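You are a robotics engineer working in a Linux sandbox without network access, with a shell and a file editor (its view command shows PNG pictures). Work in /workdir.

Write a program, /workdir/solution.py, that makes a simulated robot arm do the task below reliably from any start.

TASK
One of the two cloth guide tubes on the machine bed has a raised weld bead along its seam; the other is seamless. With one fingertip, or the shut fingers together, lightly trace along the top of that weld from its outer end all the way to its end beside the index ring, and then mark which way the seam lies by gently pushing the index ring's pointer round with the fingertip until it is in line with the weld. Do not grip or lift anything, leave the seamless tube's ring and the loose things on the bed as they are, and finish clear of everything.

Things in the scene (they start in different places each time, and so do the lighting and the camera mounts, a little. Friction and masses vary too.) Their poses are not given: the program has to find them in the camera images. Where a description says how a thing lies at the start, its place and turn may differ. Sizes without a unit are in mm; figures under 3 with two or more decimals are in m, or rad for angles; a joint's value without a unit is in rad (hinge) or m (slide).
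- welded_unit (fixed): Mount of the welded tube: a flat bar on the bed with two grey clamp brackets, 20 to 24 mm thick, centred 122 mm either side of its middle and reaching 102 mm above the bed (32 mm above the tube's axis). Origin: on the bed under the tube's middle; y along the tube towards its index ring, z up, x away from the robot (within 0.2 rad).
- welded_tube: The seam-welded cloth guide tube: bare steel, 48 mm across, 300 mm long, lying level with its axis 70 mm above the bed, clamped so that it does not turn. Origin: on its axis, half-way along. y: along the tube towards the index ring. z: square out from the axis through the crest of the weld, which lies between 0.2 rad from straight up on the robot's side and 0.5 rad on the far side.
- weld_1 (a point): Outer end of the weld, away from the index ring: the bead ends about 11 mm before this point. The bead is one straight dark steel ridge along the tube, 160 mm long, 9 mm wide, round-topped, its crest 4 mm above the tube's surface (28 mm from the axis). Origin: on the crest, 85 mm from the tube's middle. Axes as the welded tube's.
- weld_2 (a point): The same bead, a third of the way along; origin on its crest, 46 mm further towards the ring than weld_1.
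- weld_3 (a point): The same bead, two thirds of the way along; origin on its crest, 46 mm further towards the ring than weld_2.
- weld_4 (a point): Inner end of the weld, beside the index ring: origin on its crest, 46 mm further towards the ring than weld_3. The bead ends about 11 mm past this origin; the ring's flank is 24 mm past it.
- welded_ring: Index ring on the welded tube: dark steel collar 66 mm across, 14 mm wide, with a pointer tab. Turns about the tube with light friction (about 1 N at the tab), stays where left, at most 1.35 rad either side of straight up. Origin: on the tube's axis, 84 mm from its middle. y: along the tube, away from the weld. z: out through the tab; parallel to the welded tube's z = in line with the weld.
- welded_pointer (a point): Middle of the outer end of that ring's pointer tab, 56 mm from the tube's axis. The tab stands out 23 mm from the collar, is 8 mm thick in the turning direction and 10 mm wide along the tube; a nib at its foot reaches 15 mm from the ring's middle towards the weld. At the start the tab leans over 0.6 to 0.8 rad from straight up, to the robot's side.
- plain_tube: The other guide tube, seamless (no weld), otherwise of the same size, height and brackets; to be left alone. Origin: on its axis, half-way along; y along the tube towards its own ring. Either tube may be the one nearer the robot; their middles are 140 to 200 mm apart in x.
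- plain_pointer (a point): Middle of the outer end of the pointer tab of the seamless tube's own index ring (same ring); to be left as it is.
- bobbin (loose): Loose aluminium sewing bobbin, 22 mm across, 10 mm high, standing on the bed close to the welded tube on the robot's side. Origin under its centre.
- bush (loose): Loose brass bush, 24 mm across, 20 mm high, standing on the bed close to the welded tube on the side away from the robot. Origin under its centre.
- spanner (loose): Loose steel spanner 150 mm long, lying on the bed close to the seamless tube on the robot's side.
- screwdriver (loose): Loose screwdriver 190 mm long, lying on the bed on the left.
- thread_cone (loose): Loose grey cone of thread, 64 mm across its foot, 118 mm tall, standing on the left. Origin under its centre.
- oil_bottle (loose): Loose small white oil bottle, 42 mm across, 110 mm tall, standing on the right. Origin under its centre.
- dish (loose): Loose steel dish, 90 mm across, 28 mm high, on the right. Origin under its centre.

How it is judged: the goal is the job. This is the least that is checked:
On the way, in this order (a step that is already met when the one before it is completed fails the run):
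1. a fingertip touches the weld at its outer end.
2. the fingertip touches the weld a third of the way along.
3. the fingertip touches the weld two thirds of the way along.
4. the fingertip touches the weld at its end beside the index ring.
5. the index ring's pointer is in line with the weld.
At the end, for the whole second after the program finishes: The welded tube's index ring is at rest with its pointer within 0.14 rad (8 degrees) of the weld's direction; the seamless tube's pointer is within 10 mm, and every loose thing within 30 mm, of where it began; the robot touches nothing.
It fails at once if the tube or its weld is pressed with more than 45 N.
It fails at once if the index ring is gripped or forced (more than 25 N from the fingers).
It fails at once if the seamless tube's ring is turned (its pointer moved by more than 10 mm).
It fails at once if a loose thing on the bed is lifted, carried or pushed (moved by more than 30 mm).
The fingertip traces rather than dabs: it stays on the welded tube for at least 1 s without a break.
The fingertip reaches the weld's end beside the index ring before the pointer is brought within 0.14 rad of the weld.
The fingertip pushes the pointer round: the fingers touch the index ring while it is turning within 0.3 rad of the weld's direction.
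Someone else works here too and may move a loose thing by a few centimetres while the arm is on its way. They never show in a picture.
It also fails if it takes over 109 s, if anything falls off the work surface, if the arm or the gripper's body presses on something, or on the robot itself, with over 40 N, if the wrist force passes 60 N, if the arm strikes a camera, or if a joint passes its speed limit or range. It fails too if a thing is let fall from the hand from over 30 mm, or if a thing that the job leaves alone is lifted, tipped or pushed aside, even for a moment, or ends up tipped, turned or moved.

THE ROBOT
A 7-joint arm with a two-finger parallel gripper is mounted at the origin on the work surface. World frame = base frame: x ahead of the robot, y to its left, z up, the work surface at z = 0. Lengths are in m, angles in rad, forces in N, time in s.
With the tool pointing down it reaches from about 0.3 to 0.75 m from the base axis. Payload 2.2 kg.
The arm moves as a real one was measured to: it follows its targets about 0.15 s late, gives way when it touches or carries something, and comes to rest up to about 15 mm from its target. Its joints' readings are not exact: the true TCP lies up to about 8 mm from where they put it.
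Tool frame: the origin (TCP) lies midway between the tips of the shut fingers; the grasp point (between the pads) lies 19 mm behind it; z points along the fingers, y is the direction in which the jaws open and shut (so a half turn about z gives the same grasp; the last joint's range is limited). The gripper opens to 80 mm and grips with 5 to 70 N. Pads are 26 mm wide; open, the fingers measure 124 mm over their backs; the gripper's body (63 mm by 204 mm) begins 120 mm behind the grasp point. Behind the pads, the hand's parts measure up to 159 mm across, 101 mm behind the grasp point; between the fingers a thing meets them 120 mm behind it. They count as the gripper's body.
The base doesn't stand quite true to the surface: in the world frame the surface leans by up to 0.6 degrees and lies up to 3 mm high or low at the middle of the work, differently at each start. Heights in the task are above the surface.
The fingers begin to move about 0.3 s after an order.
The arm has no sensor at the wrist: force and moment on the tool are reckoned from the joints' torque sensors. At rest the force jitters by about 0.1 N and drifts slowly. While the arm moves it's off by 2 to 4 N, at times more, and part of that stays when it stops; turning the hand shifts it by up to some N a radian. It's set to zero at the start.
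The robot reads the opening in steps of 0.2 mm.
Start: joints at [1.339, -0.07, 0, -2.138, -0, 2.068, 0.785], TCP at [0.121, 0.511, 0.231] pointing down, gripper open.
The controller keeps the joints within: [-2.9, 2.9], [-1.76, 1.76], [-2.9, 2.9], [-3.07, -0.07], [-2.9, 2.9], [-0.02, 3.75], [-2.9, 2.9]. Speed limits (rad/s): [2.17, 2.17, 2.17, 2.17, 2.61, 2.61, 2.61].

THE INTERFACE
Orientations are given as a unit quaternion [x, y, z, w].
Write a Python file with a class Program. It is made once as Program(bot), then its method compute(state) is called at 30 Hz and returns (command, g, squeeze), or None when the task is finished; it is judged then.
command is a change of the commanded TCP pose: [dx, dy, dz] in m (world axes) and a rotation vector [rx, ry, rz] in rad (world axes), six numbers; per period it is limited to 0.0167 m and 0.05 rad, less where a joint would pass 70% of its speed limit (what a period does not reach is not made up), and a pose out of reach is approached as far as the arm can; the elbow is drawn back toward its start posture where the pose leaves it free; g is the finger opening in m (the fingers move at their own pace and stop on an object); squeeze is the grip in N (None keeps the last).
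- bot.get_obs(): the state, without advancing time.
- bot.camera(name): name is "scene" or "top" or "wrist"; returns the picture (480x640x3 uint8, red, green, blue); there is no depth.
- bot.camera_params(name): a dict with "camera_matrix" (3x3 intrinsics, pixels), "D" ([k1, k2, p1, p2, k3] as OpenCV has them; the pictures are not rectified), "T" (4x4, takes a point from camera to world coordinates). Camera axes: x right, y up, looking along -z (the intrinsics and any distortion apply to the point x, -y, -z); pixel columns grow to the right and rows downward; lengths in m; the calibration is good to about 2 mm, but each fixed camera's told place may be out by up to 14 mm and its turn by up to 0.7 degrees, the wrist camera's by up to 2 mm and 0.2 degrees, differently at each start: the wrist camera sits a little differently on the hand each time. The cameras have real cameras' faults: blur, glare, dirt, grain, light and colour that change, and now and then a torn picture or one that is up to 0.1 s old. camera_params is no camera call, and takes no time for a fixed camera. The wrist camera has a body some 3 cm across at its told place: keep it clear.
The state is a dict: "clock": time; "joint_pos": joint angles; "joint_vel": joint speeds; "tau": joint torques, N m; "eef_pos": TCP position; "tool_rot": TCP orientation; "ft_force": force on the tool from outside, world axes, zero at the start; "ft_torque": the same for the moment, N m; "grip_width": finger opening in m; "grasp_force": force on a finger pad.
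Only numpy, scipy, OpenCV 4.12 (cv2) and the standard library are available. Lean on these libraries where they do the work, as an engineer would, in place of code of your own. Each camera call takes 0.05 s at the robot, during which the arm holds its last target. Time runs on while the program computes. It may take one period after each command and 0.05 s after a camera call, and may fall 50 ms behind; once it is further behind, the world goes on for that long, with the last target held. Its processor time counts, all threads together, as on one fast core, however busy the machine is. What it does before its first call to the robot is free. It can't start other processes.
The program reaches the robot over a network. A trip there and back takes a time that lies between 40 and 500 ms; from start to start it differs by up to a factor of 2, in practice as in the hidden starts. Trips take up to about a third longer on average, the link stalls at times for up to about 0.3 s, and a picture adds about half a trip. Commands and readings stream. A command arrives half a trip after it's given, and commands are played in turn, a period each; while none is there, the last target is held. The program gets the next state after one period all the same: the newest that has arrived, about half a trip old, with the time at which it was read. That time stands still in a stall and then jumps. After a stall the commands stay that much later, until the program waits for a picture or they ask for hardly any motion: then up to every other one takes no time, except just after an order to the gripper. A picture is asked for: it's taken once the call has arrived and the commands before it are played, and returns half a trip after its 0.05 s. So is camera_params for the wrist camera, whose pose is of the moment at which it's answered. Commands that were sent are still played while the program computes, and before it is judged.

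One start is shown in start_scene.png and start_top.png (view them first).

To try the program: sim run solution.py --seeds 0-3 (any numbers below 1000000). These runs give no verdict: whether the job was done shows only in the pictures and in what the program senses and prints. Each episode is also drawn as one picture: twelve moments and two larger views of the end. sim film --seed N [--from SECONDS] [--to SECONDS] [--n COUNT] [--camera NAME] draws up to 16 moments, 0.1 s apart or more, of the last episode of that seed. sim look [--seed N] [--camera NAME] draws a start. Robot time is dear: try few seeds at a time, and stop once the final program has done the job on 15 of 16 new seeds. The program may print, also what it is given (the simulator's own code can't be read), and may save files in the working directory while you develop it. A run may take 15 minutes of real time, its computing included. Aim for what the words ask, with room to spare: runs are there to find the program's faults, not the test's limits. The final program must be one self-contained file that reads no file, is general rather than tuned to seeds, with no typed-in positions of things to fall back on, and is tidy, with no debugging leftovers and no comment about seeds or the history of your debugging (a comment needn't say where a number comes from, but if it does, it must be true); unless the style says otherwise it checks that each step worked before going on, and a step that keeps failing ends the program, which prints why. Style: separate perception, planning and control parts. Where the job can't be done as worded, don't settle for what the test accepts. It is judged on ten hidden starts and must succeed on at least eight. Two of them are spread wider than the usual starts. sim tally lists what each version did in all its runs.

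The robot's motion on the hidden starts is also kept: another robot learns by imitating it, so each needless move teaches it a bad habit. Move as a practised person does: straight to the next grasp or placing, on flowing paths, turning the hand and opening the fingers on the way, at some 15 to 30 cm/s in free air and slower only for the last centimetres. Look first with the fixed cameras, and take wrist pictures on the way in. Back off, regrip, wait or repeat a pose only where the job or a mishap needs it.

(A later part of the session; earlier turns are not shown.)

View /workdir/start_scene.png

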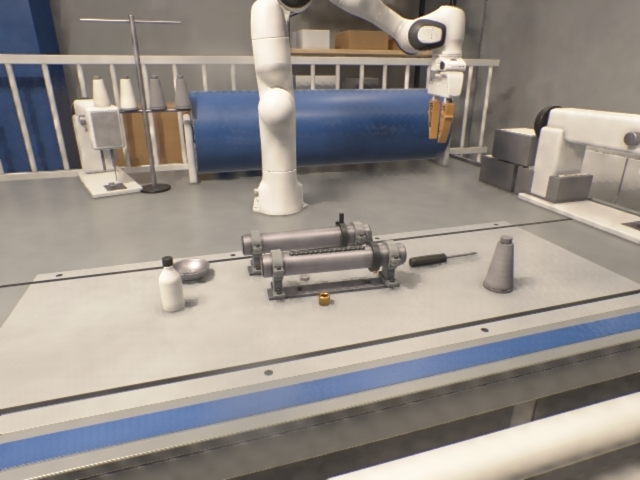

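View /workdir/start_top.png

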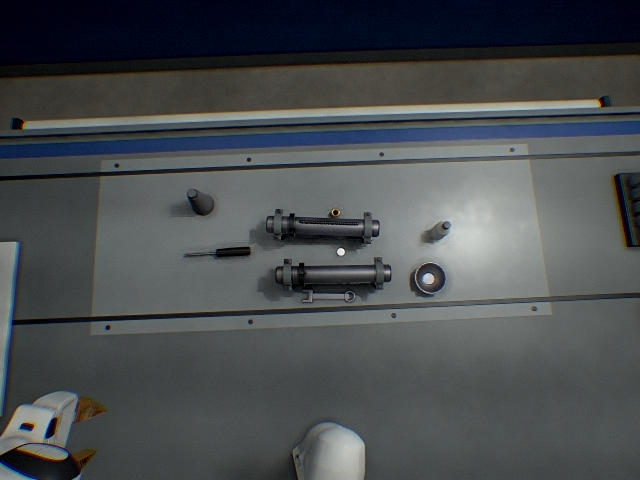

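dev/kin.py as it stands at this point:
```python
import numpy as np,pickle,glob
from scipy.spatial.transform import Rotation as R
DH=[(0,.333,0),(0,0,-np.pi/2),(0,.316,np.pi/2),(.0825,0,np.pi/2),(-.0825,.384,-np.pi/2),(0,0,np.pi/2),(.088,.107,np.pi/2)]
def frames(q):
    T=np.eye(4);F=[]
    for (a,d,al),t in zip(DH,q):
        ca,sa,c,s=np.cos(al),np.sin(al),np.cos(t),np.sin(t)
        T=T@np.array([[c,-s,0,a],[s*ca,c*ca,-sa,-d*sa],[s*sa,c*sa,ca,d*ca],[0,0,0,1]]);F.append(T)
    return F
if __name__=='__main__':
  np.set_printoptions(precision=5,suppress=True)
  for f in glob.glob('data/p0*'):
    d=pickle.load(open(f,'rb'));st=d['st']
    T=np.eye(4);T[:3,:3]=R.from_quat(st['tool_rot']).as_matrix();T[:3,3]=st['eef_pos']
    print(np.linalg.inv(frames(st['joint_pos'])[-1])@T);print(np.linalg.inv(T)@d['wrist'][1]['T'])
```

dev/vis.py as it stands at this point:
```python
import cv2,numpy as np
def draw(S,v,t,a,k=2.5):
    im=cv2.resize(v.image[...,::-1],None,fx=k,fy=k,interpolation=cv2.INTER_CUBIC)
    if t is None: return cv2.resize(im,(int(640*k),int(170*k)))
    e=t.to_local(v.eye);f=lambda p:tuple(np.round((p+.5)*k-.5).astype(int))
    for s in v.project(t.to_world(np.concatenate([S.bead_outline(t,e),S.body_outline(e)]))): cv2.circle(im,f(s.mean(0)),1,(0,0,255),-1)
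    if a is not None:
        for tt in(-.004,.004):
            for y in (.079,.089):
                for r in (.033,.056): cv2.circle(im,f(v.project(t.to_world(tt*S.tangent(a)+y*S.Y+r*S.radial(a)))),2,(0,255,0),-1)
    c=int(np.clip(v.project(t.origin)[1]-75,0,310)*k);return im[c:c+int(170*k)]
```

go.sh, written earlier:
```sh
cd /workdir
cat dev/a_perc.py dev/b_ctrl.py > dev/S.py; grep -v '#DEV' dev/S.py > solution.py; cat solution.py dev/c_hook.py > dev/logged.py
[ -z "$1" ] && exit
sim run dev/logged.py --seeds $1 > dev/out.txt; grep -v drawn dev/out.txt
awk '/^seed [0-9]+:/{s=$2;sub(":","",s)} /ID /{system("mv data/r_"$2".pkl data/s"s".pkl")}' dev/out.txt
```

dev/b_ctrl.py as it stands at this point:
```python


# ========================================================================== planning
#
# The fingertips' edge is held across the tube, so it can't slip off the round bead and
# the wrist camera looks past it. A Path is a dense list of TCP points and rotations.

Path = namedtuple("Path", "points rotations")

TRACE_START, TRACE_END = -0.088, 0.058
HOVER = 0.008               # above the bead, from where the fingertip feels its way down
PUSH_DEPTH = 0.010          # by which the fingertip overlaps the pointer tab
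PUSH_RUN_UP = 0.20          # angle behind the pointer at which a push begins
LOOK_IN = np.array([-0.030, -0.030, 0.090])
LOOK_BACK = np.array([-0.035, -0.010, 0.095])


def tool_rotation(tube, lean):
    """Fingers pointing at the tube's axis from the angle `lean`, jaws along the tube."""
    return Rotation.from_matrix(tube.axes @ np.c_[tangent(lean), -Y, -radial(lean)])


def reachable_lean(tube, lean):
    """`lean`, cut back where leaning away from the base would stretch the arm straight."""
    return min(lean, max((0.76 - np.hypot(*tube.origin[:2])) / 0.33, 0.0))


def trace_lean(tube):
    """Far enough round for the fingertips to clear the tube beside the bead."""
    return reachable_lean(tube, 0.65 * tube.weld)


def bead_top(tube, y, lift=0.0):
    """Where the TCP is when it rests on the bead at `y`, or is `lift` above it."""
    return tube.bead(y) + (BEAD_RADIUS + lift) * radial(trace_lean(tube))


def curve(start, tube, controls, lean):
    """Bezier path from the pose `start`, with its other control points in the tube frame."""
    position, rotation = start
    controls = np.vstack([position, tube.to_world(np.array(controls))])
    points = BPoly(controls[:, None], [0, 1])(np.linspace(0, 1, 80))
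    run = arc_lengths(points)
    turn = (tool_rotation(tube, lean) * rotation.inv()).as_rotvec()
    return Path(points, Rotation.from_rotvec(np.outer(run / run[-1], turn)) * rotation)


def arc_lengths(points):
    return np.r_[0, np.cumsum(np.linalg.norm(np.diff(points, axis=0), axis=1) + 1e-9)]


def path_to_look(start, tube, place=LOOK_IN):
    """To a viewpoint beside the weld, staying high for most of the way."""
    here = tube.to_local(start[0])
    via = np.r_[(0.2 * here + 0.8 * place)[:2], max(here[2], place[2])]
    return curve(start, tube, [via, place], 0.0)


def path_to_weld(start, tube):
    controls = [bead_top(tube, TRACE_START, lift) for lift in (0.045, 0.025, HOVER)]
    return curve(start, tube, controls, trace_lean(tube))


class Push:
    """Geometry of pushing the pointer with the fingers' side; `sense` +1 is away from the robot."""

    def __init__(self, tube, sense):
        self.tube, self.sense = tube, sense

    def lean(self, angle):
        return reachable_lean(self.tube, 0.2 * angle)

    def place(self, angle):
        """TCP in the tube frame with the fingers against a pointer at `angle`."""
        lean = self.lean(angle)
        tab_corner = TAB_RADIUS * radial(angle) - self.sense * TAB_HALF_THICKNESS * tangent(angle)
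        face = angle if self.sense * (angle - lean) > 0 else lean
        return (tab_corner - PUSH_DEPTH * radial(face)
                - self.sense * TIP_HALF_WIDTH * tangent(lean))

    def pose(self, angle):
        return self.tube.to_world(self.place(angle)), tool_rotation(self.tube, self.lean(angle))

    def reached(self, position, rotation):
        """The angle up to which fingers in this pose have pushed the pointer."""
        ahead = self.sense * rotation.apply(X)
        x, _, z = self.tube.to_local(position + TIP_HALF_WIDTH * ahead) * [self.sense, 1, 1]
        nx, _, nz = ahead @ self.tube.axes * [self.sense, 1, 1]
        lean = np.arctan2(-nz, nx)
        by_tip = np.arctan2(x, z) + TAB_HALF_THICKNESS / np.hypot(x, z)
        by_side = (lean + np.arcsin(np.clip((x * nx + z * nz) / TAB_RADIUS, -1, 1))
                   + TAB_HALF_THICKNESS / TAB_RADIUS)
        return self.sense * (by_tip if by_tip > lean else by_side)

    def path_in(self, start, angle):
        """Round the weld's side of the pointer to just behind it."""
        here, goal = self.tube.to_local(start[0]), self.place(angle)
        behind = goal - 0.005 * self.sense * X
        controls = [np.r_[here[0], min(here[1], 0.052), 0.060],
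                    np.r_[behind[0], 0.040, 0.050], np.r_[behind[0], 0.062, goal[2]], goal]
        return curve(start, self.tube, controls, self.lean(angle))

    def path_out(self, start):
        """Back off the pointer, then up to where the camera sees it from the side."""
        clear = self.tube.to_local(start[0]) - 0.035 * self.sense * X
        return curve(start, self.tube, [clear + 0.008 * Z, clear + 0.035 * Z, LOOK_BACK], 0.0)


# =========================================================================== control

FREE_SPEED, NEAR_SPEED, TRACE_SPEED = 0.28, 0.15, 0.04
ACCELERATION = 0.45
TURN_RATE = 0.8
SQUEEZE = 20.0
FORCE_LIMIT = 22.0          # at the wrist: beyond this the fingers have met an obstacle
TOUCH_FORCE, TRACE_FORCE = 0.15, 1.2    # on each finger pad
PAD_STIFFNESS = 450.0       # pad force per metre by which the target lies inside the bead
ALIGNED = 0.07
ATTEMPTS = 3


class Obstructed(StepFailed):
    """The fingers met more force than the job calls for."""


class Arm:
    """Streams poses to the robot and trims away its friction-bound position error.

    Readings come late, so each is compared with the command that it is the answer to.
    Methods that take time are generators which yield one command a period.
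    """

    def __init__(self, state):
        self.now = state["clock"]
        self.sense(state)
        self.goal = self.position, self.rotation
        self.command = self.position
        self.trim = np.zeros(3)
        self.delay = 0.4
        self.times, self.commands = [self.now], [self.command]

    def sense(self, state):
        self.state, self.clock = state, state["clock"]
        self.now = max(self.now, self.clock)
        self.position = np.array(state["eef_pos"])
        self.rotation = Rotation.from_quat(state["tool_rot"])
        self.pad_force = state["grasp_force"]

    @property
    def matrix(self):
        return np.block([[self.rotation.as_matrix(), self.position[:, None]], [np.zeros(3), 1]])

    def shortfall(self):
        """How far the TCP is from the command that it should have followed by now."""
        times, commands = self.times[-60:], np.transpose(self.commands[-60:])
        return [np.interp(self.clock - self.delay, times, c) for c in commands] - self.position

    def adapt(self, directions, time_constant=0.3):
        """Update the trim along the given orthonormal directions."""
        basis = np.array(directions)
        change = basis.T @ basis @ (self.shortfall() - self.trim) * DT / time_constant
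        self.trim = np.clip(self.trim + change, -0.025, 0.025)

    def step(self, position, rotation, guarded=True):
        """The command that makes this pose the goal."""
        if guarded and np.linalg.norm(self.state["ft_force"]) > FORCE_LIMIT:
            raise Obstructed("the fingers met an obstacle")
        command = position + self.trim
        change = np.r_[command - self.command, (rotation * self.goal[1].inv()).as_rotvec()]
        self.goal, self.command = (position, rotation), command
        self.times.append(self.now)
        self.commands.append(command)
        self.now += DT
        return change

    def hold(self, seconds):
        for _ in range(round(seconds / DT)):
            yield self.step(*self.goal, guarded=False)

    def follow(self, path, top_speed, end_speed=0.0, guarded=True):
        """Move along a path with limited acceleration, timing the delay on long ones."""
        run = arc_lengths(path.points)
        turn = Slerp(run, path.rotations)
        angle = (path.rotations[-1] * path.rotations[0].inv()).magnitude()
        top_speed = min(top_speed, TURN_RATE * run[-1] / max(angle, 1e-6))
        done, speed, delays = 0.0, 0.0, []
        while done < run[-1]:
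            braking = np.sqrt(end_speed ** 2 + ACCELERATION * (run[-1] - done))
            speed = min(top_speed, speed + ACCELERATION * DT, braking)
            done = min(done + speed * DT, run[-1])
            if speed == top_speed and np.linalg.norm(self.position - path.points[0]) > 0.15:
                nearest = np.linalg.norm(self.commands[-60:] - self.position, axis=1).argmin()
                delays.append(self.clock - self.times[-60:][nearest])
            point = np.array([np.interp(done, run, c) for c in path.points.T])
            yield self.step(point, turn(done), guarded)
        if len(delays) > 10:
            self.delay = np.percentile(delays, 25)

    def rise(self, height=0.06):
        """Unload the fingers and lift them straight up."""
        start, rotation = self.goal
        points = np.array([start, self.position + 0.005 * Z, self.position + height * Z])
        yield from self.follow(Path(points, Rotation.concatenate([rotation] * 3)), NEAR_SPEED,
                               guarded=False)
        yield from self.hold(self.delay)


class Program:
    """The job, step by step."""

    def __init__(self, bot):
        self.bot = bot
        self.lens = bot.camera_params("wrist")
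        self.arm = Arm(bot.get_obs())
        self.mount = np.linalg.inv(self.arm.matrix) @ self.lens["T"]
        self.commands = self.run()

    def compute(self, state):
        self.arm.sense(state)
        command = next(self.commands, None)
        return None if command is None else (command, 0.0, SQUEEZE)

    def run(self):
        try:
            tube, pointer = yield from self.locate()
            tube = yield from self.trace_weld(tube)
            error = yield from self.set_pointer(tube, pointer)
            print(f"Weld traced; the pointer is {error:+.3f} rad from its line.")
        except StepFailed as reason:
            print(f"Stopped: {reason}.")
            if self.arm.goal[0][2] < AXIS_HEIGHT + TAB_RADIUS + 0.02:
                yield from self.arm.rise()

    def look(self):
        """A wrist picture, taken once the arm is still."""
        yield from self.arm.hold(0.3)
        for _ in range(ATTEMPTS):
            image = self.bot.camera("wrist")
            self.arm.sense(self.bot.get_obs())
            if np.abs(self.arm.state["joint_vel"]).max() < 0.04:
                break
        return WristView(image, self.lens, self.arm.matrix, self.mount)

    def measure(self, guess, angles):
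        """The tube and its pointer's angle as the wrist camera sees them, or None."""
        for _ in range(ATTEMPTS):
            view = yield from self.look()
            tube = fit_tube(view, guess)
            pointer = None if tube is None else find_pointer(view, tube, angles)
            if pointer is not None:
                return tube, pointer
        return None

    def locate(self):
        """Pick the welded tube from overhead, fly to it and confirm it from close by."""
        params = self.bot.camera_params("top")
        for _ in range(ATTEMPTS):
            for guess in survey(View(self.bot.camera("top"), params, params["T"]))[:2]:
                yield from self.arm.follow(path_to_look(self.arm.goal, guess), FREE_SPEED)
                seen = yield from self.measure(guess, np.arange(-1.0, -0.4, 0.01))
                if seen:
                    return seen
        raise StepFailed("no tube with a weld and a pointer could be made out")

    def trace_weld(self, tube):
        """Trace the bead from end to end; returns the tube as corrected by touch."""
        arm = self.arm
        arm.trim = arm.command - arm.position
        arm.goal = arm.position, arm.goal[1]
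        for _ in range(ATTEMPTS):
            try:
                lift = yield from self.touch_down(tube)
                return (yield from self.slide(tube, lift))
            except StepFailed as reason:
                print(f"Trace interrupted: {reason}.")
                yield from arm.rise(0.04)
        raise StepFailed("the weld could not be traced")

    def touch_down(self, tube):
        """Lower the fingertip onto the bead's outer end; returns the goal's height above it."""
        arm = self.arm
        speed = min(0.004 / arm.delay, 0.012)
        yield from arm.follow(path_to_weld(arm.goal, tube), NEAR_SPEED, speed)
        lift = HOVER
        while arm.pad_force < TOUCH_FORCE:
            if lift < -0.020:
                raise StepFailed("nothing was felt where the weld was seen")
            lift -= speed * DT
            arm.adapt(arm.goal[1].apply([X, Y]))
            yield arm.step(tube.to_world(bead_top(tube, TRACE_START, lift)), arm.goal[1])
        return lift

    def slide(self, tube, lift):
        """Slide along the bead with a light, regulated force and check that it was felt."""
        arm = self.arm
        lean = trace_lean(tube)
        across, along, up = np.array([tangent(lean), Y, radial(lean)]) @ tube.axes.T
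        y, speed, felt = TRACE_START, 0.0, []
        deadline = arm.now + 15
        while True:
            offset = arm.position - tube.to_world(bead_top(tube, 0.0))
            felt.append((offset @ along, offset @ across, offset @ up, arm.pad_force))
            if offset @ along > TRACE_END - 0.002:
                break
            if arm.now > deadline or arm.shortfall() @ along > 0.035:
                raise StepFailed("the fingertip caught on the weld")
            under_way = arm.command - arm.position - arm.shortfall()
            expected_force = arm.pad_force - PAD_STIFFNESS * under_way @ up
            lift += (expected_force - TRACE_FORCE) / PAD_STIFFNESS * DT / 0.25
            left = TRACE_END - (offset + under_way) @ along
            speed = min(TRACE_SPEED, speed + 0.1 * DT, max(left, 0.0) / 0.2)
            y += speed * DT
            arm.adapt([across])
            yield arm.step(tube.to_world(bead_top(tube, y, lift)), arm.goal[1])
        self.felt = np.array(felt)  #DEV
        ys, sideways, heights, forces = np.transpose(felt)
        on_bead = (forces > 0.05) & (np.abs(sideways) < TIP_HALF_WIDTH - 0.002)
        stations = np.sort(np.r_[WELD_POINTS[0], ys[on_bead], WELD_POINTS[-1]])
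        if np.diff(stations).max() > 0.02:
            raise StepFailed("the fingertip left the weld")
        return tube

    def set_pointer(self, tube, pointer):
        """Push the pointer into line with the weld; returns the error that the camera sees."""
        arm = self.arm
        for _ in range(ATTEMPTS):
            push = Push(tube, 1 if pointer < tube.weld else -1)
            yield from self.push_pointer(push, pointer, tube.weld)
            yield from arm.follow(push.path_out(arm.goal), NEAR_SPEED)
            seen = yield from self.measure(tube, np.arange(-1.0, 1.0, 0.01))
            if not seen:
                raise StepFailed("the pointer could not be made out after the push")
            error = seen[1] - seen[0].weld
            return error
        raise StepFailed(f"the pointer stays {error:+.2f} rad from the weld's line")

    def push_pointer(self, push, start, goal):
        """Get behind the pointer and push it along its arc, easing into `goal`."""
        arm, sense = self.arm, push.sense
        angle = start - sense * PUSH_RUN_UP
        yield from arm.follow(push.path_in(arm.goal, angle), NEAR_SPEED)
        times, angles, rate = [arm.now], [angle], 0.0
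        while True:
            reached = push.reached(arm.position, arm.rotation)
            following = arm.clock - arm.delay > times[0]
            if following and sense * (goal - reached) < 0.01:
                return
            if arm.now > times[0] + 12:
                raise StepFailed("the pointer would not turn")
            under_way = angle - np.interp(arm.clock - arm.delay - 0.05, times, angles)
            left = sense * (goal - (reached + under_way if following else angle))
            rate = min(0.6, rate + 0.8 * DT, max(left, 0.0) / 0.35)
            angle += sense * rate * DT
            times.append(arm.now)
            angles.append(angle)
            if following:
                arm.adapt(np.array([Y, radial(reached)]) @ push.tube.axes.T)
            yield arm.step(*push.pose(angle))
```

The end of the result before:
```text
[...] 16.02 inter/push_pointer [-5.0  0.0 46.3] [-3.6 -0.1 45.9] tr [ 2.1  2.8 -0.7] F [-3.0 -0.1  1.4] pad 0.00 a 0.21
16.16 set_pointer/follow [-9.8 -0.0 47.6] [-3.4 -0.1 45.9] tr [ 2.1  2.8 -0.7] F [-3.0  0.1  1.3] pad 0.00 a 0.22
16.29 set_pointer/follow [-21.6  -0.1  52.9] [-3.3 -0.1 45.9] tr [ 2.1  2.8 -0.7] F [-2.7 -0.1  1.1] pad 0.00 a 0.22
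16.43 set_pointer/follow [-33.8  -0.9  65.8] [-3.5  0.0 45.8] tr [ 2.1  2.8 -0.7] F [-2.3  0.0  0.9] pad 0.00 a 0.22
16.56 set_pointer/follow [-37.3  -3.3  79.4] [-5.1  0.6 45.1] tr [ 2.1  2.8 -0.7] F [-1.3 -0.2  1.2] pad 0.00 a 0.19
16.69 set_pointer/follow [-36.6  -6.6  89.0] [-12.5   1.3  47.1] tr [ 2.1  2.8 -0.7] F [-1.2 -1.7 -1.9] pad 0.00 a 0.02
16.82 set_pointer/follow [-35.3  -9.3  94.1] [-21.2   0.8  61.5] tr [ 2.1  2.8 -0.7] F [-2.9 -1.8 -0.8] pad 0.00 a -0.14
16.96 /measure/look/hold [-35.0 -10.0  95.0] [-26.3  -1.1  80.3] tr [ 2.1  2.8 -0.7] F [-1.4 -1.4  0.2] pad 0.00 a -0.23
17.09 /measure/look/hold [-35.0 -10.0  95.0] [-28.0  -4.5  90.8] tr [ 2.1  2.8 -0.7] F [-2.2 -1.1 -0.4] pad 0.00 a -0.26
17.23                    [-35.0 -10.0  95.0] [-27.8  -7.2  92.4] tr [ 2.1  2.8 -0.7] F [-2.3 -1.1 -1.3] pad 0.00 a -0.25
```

```bash
cd /workdir; cat > dev/plot.py <<'E'
import cv2,numpy as np
COL=[(200,0,0),(0,0,220),(0,150,0),(0,150,200),(150,0,150)]
def plot(t,ys,lim,title,W=900,H=200):
    im=np.full((H,W,3),255,np.uint8);X=lambda x:(x-t.min())/(t.max()-t.min())*(W-1);Yy=lambda y:(lim[1]-y)/(lim[1]-lim[0])*(H-1)
    for y in np.linspace(*lim,5): cv2.line(im,(0,int(Yy(y))),(W,int(Yy(y))),(200,200,200));cv2.putText(im,'%g'%y,(0,int(Yy(y))-2),0,.35,(0,0,0))
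    for y,c in zip(ys,COL): cv2.polylines(im,[np.c_[X(t),Yy(np.clip(y,*lim))].astype(np.int32)],False,c,1,cv2.LINE_AA)
    cv2.putText(im,title,(40,14),0,.45,(0,0,0));cv2.rectangle(im,(0,0),(W-1,H-1),0);return im
E
cat > dev/idn.py <<'E'
import sys;sys.path.insert(0,'dev')
from kin import *;from plot import *
def jac(q):
    F=frames(q);p=F[-1][:3,3]+.2053*F[-1][:3,2]
    return np.array([np.r_[np.cross(T[:3,2],p-T[:3,3]),T[:3,2]] for T in F]).T
def load(f,lag):
    d=pickle.load(open(f,'rb'))
    L=[(st,g+tr,q) for st,g,q,tr,*_ in d['log']] if isinstance(d,dict) else [l[:3] for l in d[0]]
    E=[];V=[]
    for i in range(lag,len(L)):
        st=L[i][0];_,p,q=L[i-lag]
        e=np.r_[p-st['eef_pos'],(R.from_quat(q)*R.from_quat(st['tool_rot']).inv()).as_rotvec()]
        E.append(np.linalg.pinv(jac(st['joint_pos']))@e);V.append(st['joint_vel'])
    return np.array(E),np.array(V)
if __name__=='__main__':
  cols=[]
  for f,lag in (('data/s2.pkl',10),('data/p1_436.pkl',14)):
    E,V=load(f,lag);t=np.arange(len(E))/30
    cols.append(np.vstack([plot(t,[E[:,j]*1e3,np.tanh(V[:,j]/.05)*20],(-30,30),f'joint {j+1} err mrad (blue), vel (red)') for j in range(7)]))
  cv2.imwrite('dev/m.png',np.hstack(cols))
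E
python3 dev/idn.py
```

View /workdir/dev/m.png

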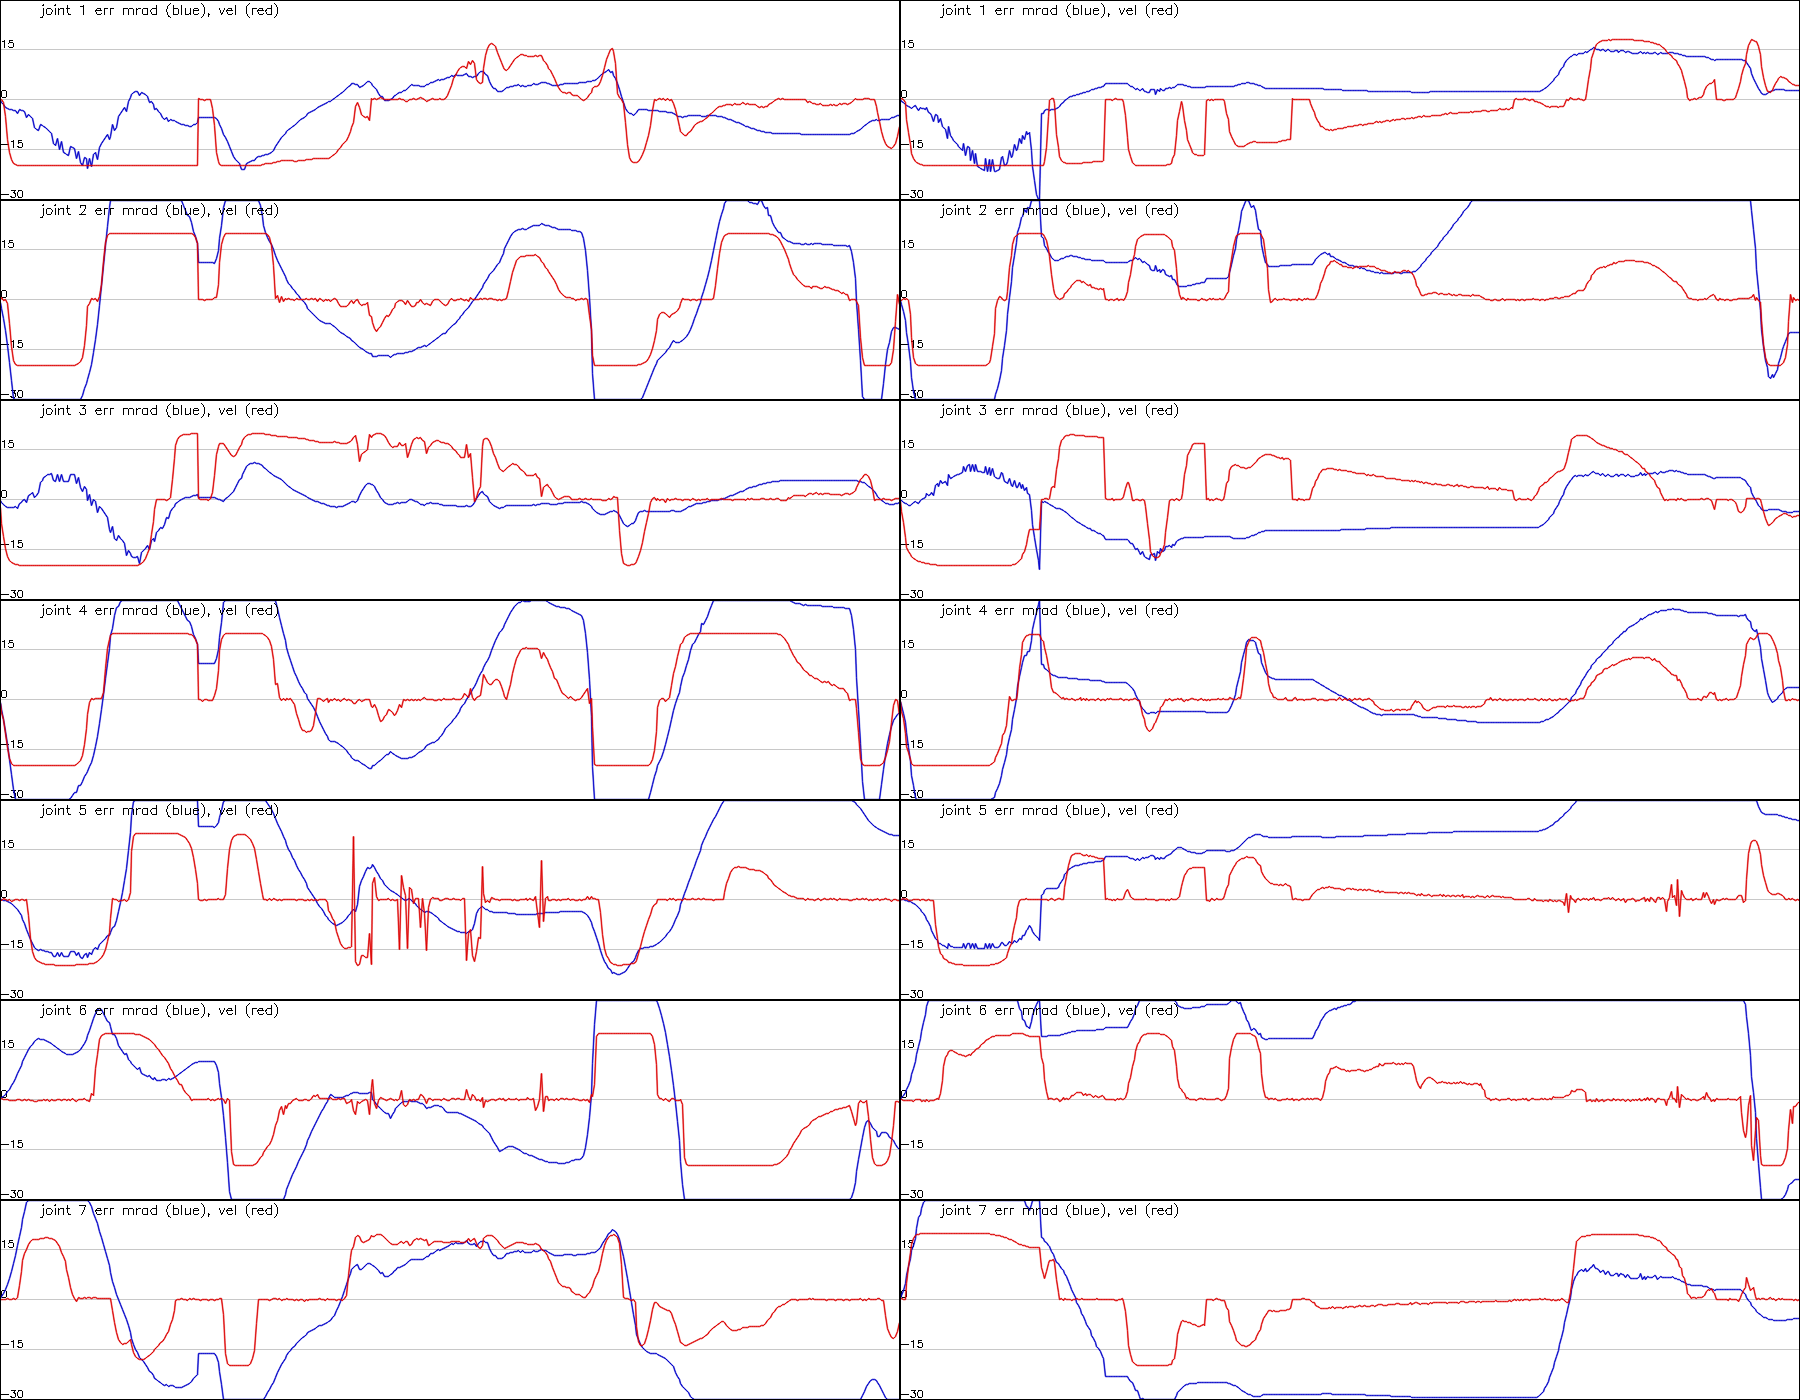

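```bash
cd /workdir; cat > dev/idn2.py <<'E'
import sys;sys.path.insert(0,'dev')
from idn import *
Kq=np.diag([40,30,50,25,35,25,10.]);Kx=np.diag([750,750,750,15,15,15.]);Dq=np.diag([4,6,5,5,3,2,1.]);Dx=np.diag([37,37,37,2,2,2.])
from scipy.optimize import least_squares
np.set_printoptions(precision=2,suppress=True,linewidth=200)
D=[]
for f,lag in (('data/s2.pkl',6),('data/p1_436.pkl',10),('data/p1_592.pkl',6),('data/p1_582.pkl',8)):
    E,V=load(f,lag);d=pickle.load(open(f,'rb'));L=(d['log'] if isinstance(d,dict) else d[0])[lag:]
    J=np.array([jac(l[0]['joint_pos']) for l in L]);pad=np.array([l[0]['grasp_force'] for l in L]);F=np.array([l[0]['ft_force'] for l in L]);c=np.array([l[0]['clock'] for l in L])
    i0=np.argmax(pad>0);F=(F-F[i0-15:i0-2].mean(0))*(pad>0)[:,None]
    bad=np.convolve(np.abs(np.diff(c,prepend=c[0])-1/30)>.02,np.ones(25))[:len(c)]>0
    D.append((E,V,J,F,bad))
def tq(x,E,V,J,F):
    kq=Kq.copy();dq=Dq.copy()
    for n,j in enumerate((1,3,5)): kq[j,j]=x[n];dq[j,j]=x[3+n]
    kx=np.diag([x[6]]*3+[x[7]]*3);JT=J.transpose(0,2,1)
    return (((kq+JT@kx@J)@E[...,None])-((dq+JT@(Dx*x[8])@J)@V[...,None])+JT[:,:,:3]@F[...,None])[...,0]
def res(x):
    r=[]
    for E,V,J,F,bad in D:
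        T=tq(x,E,V,J,F)
        for n,j in enumerate((1,3,5)):
            m=(np.abs(V[:,j])>.006)&~bad;r.append((T[:,j]-x[9+n]*np.sign(V[:,j])-x[12+n])[m])
    return np.r_[np.concatenate(r),(x[:3]-[30,25,25])*3]
x0=np.array([30,25,25,6,5,2,750,15,1,1,1,1,0,0,0.]);s=least_squares(res,x0,loss='soft_l1',f_scale=.3,x_scale='jac');print(s.x,np.median(np.abs(s.fun)))
cols=[]
for E,V,J,F,bad in D[:2]:
    t=np.arange(len(E))/30;T=tq(s.x,E,V,J,F);T0=tq(x0,E,V,J,F)
    cols.append(np.vstack([plot(t,[T[:,j],np.tanh(V[:,j]/.02),T0[:,j]],(-3,3),f'joint {j+1}') for j in range(7)]))
cv2.imwrite('dev/m.png',np.hstack(cols))
E
python3 dev/idn2.py
```

View /workdir/dev/m.png

```text
[29.97  6.   14.51  6.4   2.35  1.98 51.1  -3.42  0.08  0.32  0.07  0.41 -0.14  0.04  0.04] 0.10483950307326868
```

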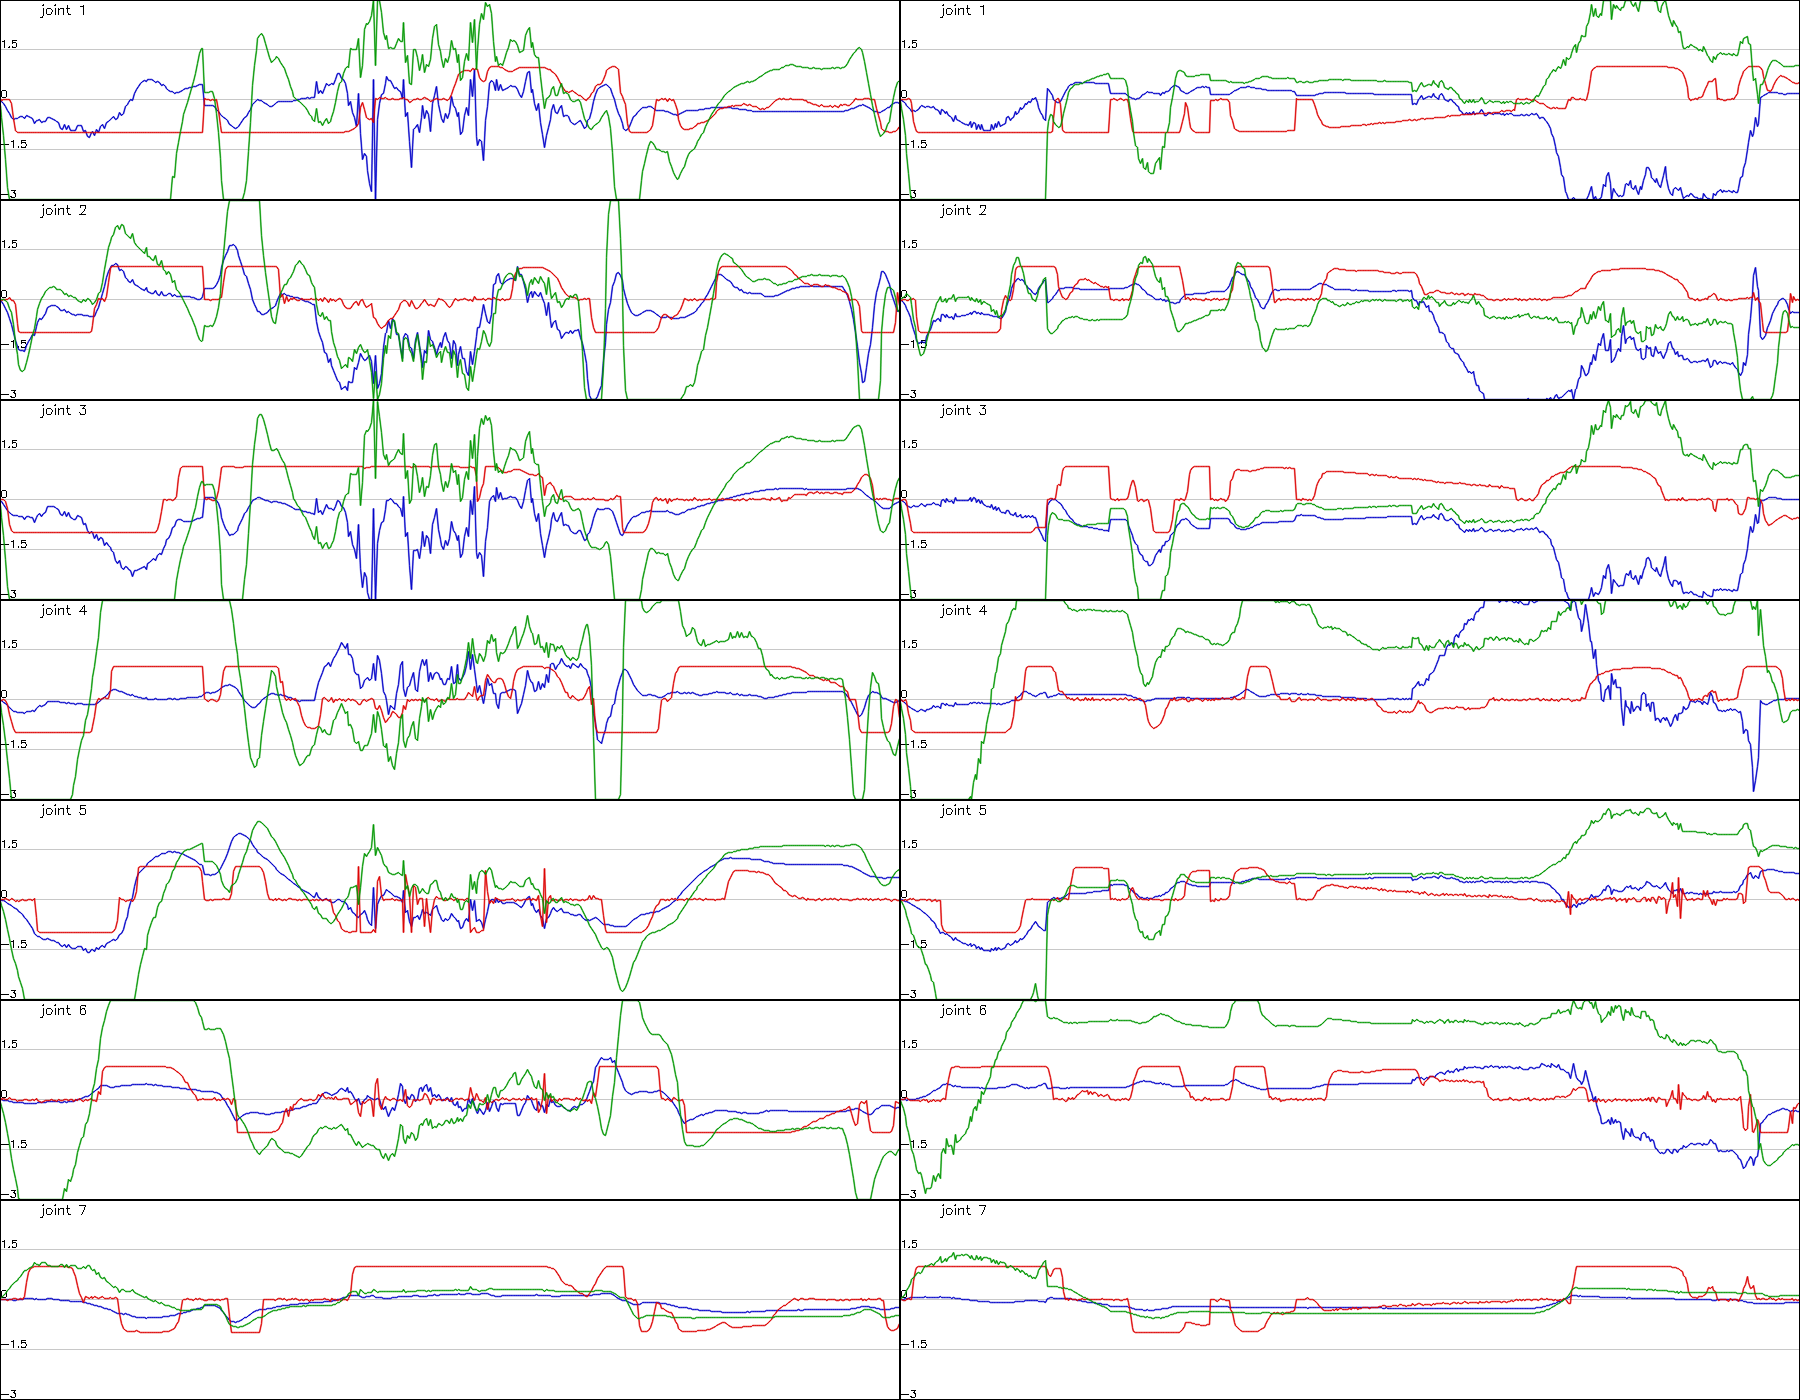

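```bash
cd /workdir; python3 - <<'E'
s=open('dev/b_ctrl.py').read()
def rep(a,b):
    global s
    assert s.count(a)==1,a
    s=s.replace(a,b)
rep("HOVER = 0.008               # above the bead, from where the fingertip feels its way down","HOVER = 0.035               # above the bead, from where the fingertip goes straight down")
rep("PUSH_RUN_UP = 0.20 ","PUSH_RUN_UP = 0.18 ")
rep("LOOK_BACK = np.array([-0.035,","LOOK_BACK = np.array([-0.040,")
rep("0.65 * tube.weld","tube.weld - np.clip(tube.weld, -0.2, 0.2)")
rep("for lift in (0.045, 0.025, HOVER)]","for lift in (HOVER + 0.028, HOVER + 0.015, HOVER)]")
rep('''    """Geometry of pushing the pointer with the fingers' side; `sense` +1 is away from the robot."""

    def __init__(self, tube, sense):
        self.tube, self.sense = tube, sense
''','''    """Geometry of pushing the pointer from one angle to another with the fingertips' side."""

    def __init__(self, tube, start, goal):
        self.tube, self.start, self.goal = tube, start, goal
        self.sense = 1 if goal > start else -1
        self.entry = start - self.sense * PUSH_RUN_UP
''')
rep('''at `angle`."""
        lean = self.lean(angle)
''','''at `angle`."""
        if self.sense * (angle - self.start) < 0:    # the run-up is level
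            return self.place(self.start) + (angle - self.start) * (TAB_RADIUS - PUSH_DEPTH) * X
        lean = self.lean(angle)
''')
rep("return (tab_corner - PUSH_DEPTH","return (RING_Y * Y + tab_corner - PUSH_DEPTH")
rep("def path_in(self, start, angle):","def path_in(self, start):")
rep("self.place(angle)\n        behind = goal - 0.005","self.place(self.entry)\n        behind = goal - 0.003")
rep("controls, self.lean(angle))","controls, self.lean(self.entry))")
rep("0.15, 1.2 ","0.1, 0.9 ")
rep('''np.abs(self.arm.state["joint_vel"]).max() < 0.04:''','''np.abs(self.arm.state["joint_vel"][1::2]).max() < 0.04:    # the elbow may drift''')
rep('''        speed = min(0.004 / arm.delay, 0.012)
        yield from arm.follow(path_to_weld(arm.goal, tube), NEAR_SPEED, speed)
        lift = HOVER
''','''        fast, slow = 0.06, min(0.003 / arm.delay, 0.010)
        yield from arm.follow(path_to_weld(arm.goal, tube), NEAR_SPEED, fast)
        lift, began = HOVER, arm.now
''')
rep('''            lift -= speed * DT
            arm.adapt(arm.goal[1].apply([X, Y]))
''','''            lift -= np.clip(lift / 0.35, slow, fast) * DT
            if arm.clock - arm.delay > began:
                arm.adapt(arm.goal[1].apply([X, Y]), 0.2)
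''')
rep("            arm.adapt([across])\n","            if abs(offset @ across) > 0.0025:\n                arm.adapt([across], 0.6)\n")
rep('''            push = Push(tube, 1 if pointer < tube.weld else -1)
            yield from self.push_pointer(push, pointer, tube.weld)''','''            push = Push(tube, pointer, tube.weld)
            yield from self.push_pointer(push)''')
rep("push_pointer(self, push, start, goal)","push_pointer(self, push)")
rep('''easing into `goal`."""
        arm, sense = self.arm, push.sense
        angle = start - sense * PUSH_RUN_UP
        yield from arm.follow(push.path_in(arm.goal, angle), NEAR_SPEED)''','''easing into the goal."""
        arm, sense, angle, goal = self.arm, push.sense, push.entry, push.goal
        yield from arm.follow(push.path_in(arm.goal), 0.12)''')
rep("max(left, 0.0) / 0.35)","max(left + 0.01, 0.0) / 0.3)")
open('dev/b_ctrl.py','w').write(s)
E
cat > dev/pl.py <<'E'
import sys;sys.path.insert(0,'dev')
import S,pickle,numpy as np,cv2
from plot import plot
from vis import draw
from scipy.spatial.transform import Rotation as R
def TP(st):
    T=np.eye(4);T[:3,:3]=R.from_quat(st['tool_rot']).as_matrix();T[:3,3]=st['eef_pos'];return T
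rows=[];ims=[]
for sd in sys.argv[1:]:
    d=pickle.load(open(f'data/s{sd}.pkl','rb'));f0=next(f for f in d['fits'] if f[2] is not None);t=S.Tube(*f0[1]);L=d['log']
    P=t.to_local(np.array([l[0]['eef_pos'] for l in L]))*1e3;G=t.to_local(np.array([l[1] for l in L]))*1e3;pad=np.array([l[0]['grasp_force'] for l in L]);c=np.array([l[0]['clock'] for l in L])
    m=np.array(['slide' in l[4] for l in L]);le=S.trace_lean(t);o=P-S.bead_top(t,0)*1e3;lat=o@S.tangent(le);up=o@S.radial(le)
    p=np.array(['set_pointer' in l[4] for l in L]);pp=np.array([l[4].endswith('push_pointer') for l in L]);Pu=S.Push(t,f0[2],t.weld);a=np.array([Pu.reached(l[0]['eef_pos'],R.from_quat(l[0]['tool_rot'])) for l in L])
    i0=np.argmax(pp);ic=i0+np.argmax(pad[i0:]>.05);ie=i0+np.argmin(pp[i0:]);amax=a[ie-5:ie+12].max();fl=d['fits'][-1]
    tr=(np.arange(len(L))<i0)&(pad>0)&(np.abs(lat)<10)
    print(f"{sd:>4} T {c[-1]:.1f} dl {d['delay']:.2f} x {t.origin[0]:.2f} w {t.weld:+.2f} p0 {f0[2]:.2f} | y {P[tr,1].min():.0f}..{P[tr,1].max():.0f} lat {lat[m].min():+.1f} {lat[m].max():+.1f} up {np.median(up[m]):+.1f} on {np.mean(pad[m]>0):.2f} pad {np.median(pad[m]):.1f}/{pad[m].max():.1f} | touch-p0 {a[ic]-f0[2]:+.3f} y {P[ic,1]:.0f} pad {pad[i0:].max():.1f} amax-w {amax-t.weld:+.3f} dw {fl[1][3]-t.weld if fl[1] else 9:+.3f} err {fl[2]-fl[1][3] if fl[2] is not None else 9:+.3f} pics {len(d['pics'])}")
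    rows.append(np.hstack([plot(P[m,1],[lat[m],pad[m],up[m]],(-6,6),f'{sd} lat(b) pad(r) up(g) vs y',650),plot(c[p],[(P[p,1]-84)/3,pad[p],(P-G)[p,2]/3,(a[p]-t.weld)*5],(-6,6),'(y-84)/3 (b) pad(r) dz/3(g) angle*5',650),
       plot(np.r_[-80,40,P[p,0]],[np.r_[0,0,P[p,2]]],(0,80),'x-z',300)]))
    W=[x for x in d['pics'] if x[0]=='wrist'];ims.append(np.hstack([draw(S,S.WristView(w[1],d['lens'],TP(w[2]),d['mount']),f[1] and S.Tube(*f[1]),f[2],1.5) for w,f in ((W[0],d['fits'][0]),(W[-1],fl))]))
cv2.imwrite('dev/m.png',np.vstack(rows));cv2.imwrite('dev/m2.png',np.vstack(ims))
E
sed -i 's/S.Push(t,1)/S.Push(t,-.7,t.weld)/' dev/an.py
bash dev/go.sh 1-4 && python3 dev/pl.py 1 2 3 4
```

View /workdir/dev/m.png

View /workdir/dev/m2.png

```text
seed 1: ran (18.74 s, 0.34 s of it while the program computed)
  peaks (forces smoothed over 0.04 s; joint_speed as a share of its limit): {'wrist_N': 9.38, 'joint_speed': 0.41}
  printed:
    Weld traced; the pointer is +0.872 rad from its line.
    ID 62991
seed 2: ran (19.03 s, 0.37 s of it while the program computed)
  peaks (forces smoothed over 0.04 s; joint_speed as a share of its limit): {'wrist_N': 9.11, 'joint_speed': 0.35}
  printed:
    Weld traced; the pointer is +0.082 rad from its line.
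    ID 23453
seed 3: ran (18.96 s, 0.3 s of it while the program computed)
  peaks (forces smoothed over 0.04 s; joint_speed as a share of its limit): {'wrist_N': 7.98, 'joint_speed': 0.34}
  printed:
    Weld traced; the pointer is +0.706 rad from its line.
    ID 43034
seed 4: ran (20.0 s, 0.35 s of it while the program computed)
  peaks (forces smoothed over 0.04 s; joint_speed as a share of its limit): {'wrist_N': 3.59, 'joint_speed': 0.26}
  printed:
    Weld traced; the pointer is +0.531 rad from its line.
    ID 60374
4 run
   1 T 16.8 dl 0.40 x 0.71 w -0.21 p0 -0.67 | y -88..61 lat +0.1 +8.1 up -0.1 on 1.00 pad 0.8/4.7 | touch-p0 -0.072 y 83 pad 0.8 amax-w +0.042 dw -0.004 err +0.872 pics 3
   2 T 17.2 dl 0.36 x 0.58 w +0.23 p0 -0.70 | y -86..57 lat -3.6 +3.0 up -0.1 on 1.00 pad 0.7/4.8 | touch-p0 -0.080 y 85 pad 0.7 amax-w +0.001 dw -0.007 err +0.082 pics 3
   3 T 16.9 dl 0.42 x 0.59 w -0.14 p0 -0.74 | y -86..59 lat -2.4 +2.7 up -1.3 on 1.00 pad 0.8/4.3 | touch-p0 -0.114 y 84 pad 0.6 amax-w +0.049 dw +0.016 err +0.706 pics 3
   4 T 17.9 dl 0.49 x 0.45 w +0.15 p0 -0.63 | y -88..59 lat -1.1 +3.4 up -0.2 on 1.00 pad 0.9/2.5 | touch-p0 -0.109 y 83 pad 1.2 amax-w +0.001 dw +0.001 err +0.531 pics 3
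```

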